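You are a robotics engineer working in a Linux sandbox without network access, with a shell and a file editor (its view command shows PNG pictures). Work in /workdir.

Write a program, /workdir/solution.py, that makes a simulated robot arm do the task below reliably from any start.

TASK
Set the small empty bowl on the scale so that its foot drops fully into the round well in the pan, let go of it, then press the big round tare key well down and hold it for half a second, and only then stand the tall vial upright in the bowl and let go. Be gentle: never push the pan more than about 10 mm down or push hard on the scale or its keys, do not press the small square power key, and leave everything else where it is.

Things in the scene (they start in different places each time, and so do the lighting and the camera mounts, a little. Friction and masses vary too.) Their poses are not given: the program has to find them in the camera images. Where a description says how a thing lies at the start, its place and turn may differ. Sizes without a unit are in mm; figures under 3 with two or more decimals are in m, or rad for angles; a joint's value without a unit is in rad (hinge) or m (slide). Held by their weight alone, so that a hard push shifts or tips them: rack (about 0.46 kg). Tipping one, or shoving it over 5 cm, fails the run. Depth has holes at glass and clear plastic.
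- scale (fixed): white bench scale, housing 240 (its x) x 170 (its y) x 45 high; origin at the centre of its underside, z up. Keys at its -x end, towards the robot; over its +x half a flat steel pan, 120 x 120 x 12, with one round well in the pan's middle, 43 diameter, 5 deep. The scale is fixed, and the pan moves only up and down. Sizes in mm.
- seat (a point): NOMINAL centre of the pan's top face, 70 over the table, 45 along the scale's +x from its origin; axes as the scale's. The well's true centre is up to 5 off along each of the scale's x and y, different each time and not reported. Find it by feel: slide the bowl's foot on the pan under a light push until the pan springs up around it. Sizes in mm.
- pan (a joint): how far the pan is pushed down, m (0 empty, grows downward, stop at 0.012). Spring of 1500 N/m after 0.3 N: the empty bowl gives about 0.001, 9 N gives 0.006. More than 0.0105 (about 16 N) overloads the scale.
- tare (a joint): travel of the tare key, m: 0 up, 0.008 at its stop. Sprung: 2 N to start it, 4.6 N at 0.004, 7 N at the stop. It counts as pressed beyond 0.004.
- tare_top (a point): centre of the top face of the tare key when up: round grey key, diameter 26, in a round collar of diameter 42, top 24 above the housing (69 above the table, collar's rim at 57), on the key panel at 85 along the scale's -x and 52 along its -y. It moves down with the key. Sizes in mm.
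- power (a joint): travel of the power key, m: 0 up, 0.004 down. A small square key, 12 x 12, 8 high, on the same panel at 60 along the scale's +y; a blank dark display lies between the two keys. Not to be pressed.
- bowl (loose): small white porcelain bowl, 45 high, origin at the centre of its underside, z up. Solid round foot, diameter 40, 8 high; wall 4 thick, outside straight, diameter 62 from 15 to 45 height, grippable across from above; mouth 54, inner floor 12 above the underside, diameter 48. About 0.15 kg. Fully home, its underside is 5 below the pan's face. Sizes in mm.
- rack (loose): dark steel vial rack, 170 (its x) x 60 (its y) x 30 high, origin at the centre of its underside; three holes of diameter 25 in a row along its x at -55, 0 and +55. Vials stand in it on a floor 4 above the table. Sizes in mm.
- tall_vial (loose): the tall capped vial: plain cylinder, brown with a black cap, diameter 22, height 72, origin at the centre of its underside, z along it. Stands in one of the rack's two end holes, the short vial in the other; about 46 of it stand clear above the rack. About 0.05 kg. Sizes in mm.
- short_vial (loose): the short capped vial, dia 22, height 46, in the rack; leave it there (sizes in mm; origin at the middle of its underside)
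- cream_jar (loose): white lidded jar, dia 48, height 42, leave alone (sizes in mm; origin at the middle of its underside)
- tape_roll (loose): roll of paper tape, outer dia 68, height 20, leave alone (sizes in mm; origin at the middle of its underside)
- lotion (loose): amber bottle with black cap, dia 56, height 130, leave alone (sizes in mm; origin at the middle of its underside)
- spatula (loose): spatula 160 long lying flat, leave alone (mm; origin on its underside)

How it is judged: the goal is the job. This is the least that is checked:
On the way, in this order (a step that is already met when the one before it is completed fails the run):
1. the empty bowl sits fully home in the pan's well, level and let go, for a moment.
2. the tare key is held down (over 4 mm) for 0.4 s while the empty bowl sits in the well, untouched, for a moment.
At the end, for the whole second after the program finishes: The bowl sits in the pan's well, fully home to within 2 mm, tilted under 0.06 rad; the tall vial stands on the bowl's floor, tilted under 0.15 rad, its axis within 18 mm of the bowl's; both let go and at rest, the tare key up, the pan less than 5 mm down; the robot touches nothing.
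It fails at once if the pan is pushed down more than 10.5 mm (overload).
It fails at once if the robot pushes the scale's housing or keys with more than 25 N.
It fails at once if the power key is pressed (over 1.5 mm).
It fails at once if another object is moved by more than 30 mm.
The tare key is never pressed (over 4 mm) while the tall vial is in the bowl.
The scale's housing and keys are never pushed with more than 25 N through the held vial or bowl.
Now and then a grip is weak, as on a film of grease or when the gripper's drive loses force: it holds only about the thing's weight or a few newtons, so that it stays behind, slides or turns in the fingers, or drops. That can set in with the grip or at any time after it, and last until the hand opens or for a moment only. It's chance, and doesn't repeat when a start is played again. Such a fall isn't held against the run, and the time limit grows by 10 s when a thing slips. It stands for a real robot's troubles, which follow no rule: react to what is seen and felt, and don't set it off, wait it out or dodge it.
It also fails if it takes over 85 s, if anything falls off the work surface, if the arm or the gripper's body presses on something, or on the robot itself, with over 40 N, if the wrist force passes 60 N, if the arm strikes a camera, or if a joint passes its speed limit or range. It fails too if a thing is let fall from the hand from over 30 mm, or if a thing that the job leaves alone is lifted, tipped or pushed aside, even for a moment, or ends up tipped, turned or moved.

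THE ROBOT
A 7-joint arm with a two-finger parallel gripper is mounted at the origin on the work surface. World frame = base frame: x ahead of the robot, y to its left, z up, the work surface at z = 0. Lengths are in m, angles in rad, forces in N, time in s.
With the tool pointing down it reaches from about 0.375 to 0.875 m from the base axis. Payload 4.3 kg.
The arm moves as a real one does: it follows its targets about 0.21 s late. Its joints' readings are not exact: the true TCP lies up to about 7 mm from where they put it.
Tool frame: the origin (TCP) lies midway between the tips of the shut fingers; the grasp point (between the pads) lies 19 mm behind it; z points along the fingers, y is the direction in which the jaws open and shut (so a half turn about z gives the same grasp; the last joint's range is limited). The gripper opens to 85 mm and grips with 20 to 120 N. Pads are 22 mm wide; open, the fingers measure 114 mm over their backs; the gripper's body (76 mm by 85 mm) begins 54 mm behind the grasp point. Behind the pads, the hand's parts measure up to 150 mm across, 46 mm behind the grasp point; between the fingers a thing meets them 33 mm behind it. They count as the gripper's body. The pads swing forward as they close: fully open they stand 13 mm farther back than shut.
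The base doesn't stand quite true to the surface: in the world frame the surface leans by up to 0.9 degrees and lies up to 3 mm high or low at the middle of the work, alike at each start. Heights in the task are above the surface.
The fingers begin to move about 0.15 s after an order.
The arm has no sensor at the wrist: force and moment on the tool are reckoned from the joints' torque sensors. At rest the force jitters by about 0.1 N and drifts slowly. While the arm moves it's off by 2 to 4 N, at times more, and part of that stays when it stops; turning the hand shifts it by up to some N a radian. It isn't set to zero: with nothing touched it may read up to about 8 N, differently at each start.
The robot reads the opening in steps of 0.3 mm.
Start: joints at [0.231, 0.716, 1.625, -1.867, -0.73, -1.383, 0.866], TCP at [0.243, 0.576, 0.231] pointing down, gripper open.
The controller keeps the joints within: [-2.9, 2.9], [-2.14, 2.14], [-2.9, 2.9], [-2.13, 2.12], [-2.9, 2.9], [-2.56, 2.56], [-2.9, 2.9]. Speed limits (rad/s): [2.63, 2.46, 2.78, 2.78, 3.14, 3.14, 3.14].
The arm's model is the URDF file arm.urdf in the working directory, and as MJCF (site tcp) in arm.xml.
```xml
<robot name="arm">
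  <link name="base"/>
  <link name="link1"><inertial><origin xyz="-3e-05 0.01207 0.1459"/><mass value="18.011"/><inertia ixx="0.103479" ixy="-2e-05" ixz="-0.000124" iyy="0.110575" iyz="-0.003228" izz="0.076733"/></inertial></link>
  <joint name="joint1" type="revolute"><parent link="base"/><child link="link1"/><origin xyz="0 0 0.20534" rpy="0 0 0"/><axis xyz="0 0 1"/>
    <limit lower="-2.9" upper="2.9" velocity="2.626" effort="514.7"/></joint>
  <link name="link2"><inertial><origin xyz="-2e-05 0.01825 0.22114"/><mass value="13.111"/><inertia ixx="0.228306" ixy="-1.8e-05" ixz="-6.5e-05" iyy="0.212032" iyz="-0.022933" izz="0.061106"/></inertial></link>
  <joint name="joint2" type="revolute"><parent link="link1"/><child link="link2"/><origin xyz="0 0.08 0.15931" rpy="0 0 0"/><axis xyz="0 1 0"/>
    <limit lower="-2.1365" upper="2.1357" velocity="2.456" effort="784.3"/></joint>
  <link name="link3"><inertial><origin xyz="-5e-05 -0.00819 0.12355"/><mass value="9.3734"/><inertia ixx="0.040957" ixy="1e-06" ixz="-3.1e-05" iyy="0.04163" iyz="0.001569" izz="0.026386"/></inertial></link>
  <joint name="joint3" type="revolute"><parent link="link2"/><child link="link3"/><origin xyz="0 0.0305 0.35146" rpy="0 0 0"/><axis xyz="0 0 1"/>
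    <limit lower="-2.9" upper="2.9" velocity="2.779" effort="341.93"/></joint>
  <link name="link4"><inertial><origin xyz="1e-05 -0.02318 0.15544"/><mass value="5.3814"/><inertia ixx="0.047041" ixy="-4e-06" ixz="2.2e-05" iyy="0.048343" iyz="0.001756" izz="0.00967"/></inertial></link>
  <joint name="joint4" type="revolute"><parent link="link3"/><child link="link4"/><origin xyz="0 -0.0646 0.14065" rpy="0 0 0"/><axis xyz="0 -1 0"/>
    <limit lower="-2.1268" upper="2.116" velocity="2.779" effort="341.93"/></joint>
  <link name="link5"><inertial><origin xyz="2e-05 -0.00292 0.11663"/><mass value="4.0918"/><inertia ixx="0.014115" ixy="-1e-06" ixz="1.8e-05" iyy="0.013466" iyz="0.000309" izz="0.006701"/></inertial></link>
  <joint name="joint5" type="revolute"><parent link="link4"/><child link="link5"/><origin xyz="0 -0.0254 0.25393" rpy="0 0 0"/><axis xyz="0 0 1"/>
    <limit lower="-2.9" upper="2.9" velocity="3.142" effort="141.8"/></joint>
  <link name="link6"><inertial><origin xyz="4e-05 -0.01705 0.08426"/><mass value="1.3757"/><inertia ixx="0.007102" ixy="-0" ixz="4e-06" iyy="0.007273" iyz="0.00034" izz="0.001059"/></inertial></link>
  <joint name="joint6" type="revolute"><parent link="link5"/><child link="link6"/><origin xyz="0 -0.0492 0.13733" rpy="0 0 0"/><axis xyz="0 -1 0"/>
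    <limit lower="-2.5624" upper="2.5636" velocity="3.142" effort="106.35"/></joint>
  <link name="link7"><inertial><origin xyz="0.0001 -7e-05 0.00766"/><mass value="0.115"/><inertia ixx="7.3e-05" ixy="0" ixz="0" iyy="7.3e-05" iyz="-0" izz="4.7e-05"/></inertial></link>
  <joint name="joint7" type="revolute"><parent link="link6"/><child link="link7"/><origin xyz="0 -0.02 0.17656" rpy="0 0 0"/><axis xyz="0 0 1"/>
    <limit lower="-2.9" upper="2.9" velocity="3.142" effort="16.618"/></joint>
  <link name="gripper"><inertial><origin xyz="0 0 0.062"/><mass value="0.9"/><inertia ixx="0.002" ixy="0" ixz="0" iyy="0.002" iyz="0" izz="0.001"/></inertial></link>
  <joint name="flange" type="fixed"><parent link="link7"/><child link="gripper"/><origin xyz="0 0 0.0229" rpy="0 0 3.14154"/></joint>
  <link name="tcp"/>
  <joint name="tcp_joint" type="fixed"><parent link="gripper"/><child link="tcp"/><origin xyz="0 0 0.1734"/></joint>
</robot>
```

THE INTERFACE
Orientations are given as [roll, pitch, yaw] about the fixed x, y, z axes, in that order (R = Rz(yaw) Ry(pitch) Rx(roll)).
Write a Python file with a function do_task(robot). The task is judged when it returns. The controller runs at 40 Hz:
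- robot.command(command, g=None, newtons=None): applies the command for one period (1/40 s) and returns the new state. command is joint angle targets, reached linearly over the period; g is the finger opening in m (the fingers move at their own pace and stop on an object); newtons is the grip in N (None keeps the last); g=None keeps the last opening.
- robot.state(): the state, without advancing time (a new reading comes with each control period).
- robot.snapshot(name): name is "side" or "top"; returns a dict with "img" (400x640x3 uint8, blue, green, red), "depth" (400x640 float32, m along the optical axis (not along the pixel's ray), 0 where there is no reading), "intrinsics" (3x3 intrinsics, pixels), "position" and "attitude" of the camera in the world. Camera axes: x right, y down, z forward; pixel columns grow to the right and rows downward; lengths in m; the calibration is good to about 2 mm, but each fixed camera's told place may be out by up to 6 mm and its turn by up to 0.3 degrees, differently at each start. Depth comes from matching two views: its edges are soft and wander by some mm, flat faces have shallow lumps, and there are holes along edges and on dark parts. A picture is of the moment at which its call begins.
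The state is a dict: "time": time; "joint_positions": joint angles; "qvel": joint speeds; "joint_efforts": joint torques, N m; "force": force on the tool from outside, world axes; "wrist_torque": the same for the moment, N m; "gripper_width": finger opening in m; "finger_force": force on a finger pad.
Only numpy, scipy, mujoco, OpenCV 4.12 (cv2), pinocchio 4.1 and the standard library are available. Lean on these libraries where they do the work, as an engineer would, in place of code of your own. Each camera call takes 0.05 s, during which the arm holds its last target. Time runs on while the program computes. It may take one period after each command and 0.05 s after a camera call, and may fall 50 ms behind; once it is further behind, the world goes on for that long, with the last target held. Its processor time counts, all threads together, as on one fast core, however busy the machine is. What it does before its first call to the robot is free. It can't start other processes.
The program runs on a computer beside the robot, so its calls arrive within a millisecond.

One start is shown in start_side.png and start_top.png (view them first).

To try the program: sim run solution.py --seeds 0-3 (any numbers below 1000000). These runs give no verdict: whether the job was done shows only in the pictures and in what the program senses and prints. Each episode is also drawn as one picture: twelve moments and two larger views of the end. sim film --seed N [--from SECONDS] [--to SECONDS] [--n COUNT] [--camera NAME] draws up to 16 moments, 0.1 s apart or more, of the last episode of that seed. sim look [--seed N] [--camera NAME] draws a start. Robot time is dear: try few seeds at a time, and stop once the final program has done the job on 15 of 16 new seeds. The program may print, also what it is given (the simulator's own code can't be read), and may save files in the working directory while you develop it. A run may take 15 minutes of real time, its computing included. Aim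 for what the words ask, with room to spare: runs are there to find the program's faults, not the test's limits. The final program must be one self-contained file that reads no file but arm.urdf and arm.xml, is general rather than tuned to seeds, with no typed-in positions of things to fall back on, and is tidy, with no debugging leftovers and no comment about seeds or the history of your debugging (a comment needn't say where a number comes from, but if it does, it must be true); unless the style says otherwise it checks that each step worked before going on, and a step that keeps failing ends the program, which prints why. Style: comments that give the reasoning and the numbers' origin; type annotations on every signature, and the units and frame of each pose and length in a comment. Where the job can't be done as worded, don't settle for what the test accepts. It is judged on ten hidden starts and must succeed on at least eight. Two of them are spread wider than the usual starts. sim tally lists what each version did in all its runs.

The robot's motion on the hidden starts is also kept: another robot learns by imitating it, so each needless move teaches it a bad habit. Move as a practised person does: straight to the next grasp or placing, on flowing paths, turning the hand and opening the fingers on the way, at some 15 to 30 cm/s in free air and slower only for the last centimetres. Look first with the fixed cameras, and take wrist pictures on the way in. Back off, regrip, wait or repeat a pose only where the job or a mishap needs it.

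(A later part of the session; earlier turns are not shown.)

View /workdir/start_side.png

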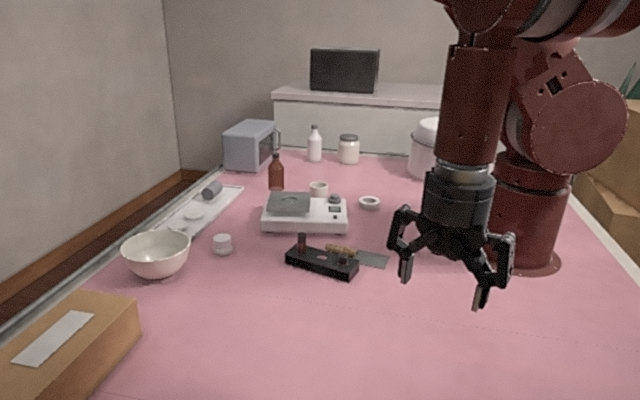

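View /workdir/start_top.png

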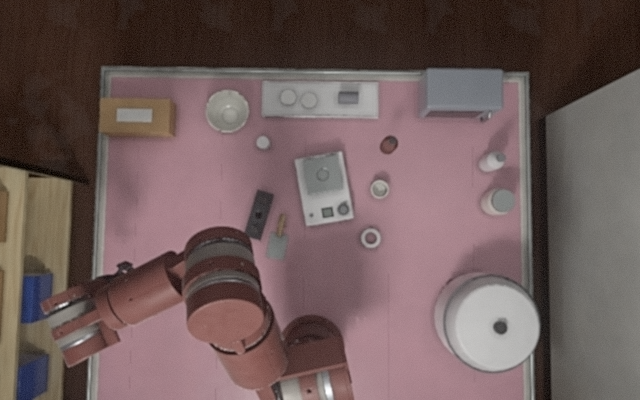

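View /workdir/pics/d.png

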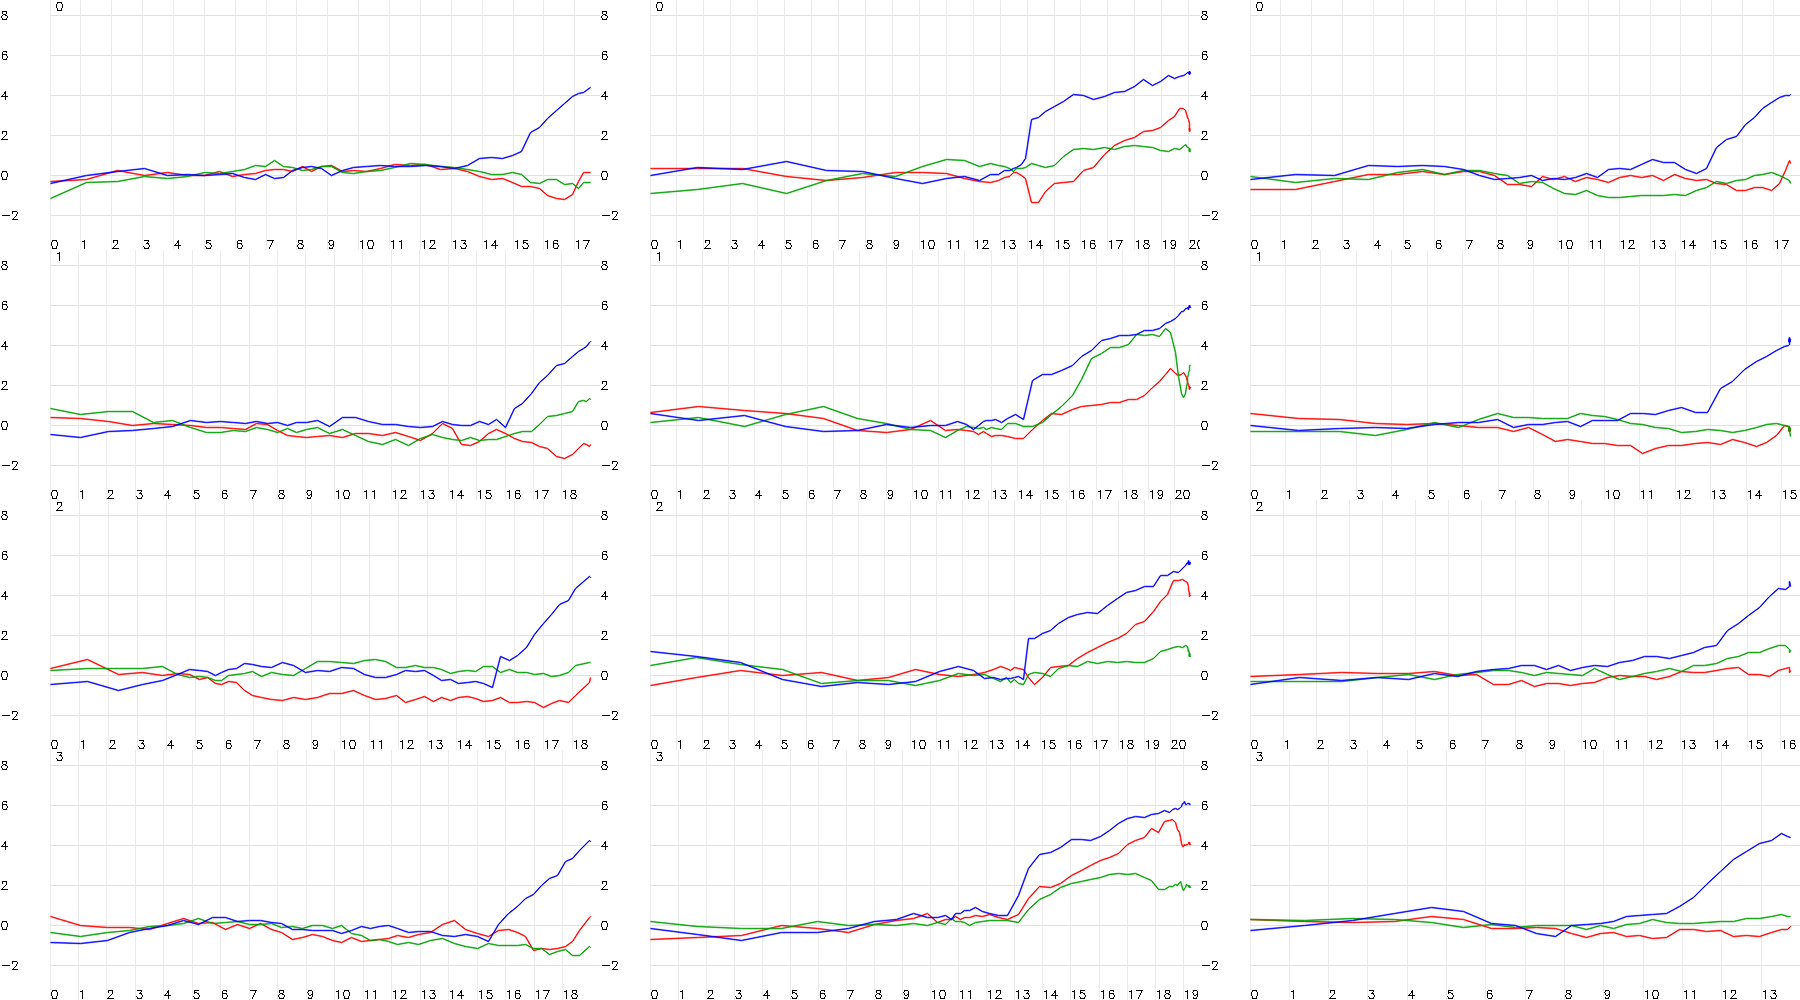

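View /workdir/pics/film_22_4.png

View /workdir/pics/film_22_7.png

```bash
cd /workdir; ls -la data | grep " r"; df -h . | tail -1
```

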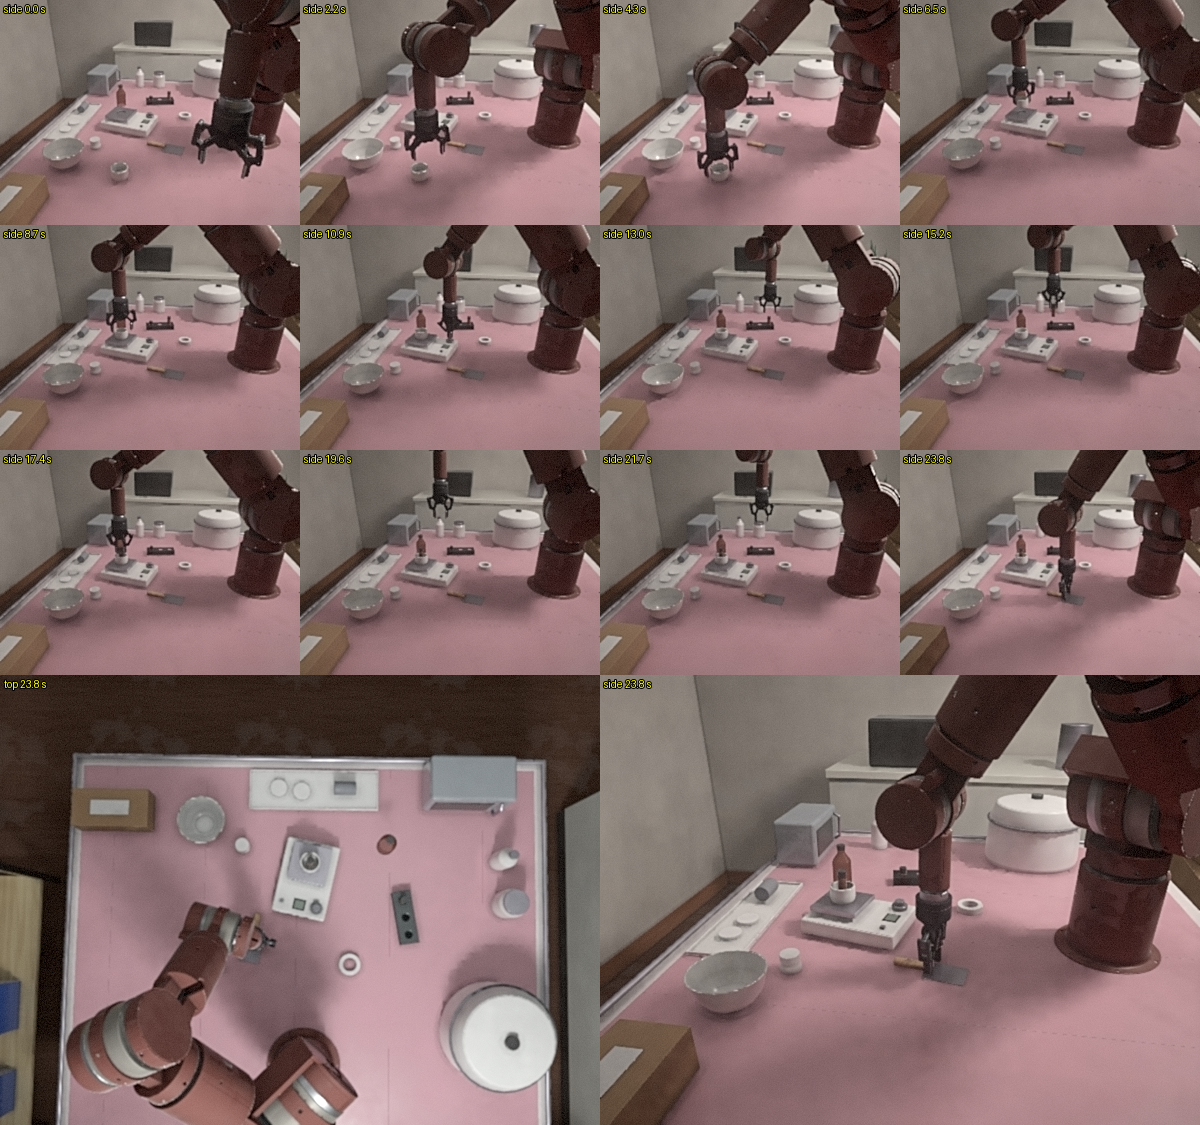

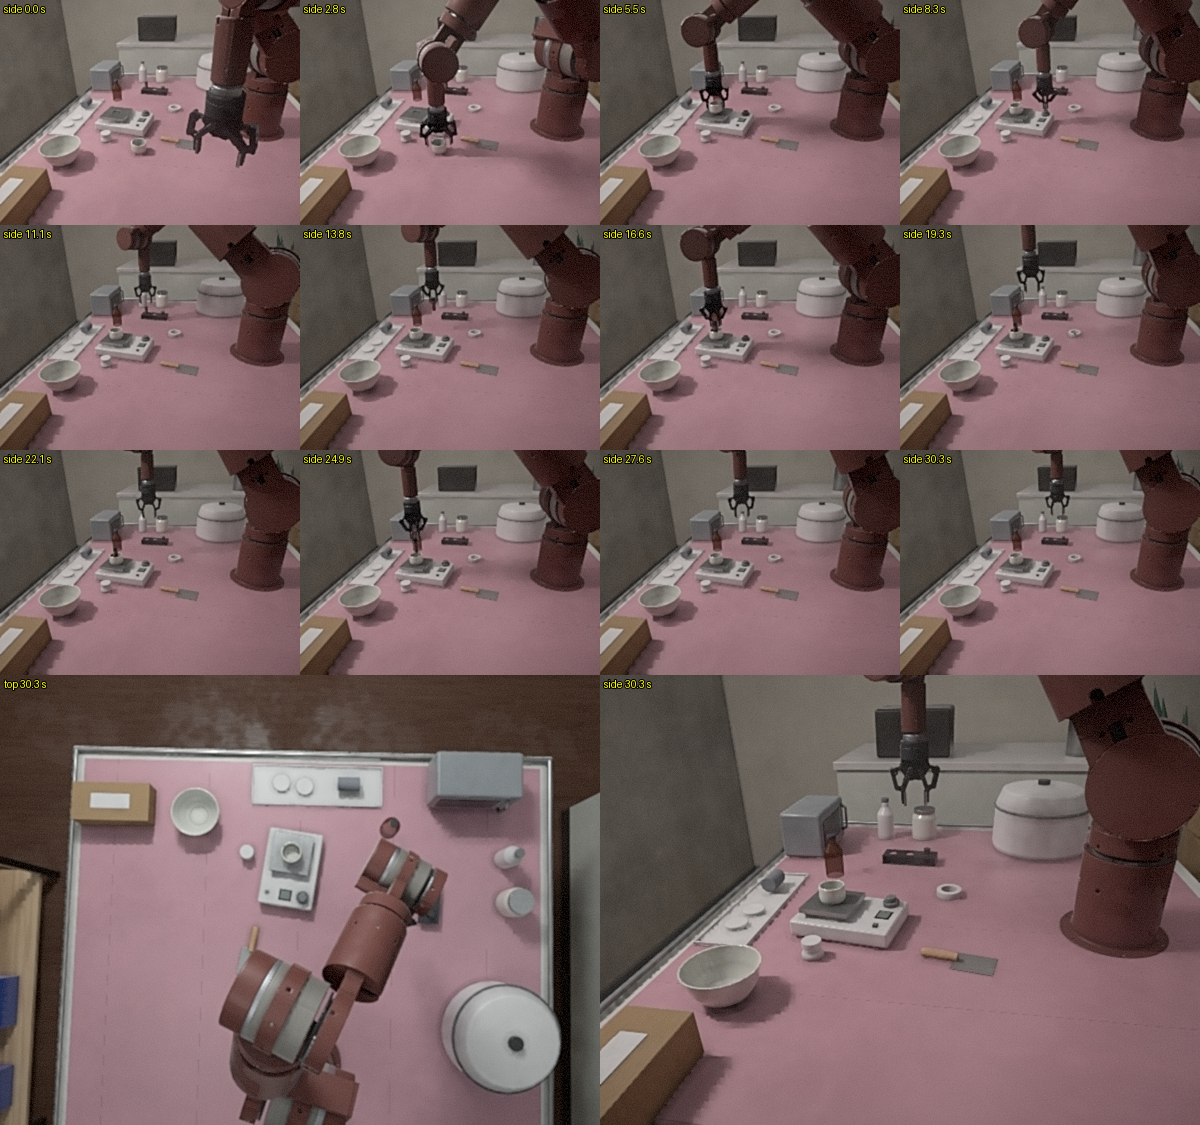

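```text
-rw-r--r-- 1 agent agent 38581765 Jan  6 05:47 r0.pkl
-rw-r--r-- 1 agent agent 34896752 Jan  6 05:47 r1.pkl
-rw-r--r-- 1 agent agent 36752513 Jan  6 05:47 r2.pkl
-rw-r--r-- 1 agent agent 33077182 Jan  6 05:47 r3.pkl
-rw-r--r-- 1 agent agent 38508816 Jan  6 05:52 r5.pkl
-rw-r--r-- 1 agent agent 38525160 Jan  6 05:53 r6.pkl
-rw-r--r-- 1 agent agent 67108864 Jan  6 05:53 r7.pkl
/dev/vda        252G  2.9G   79G   4% /
```

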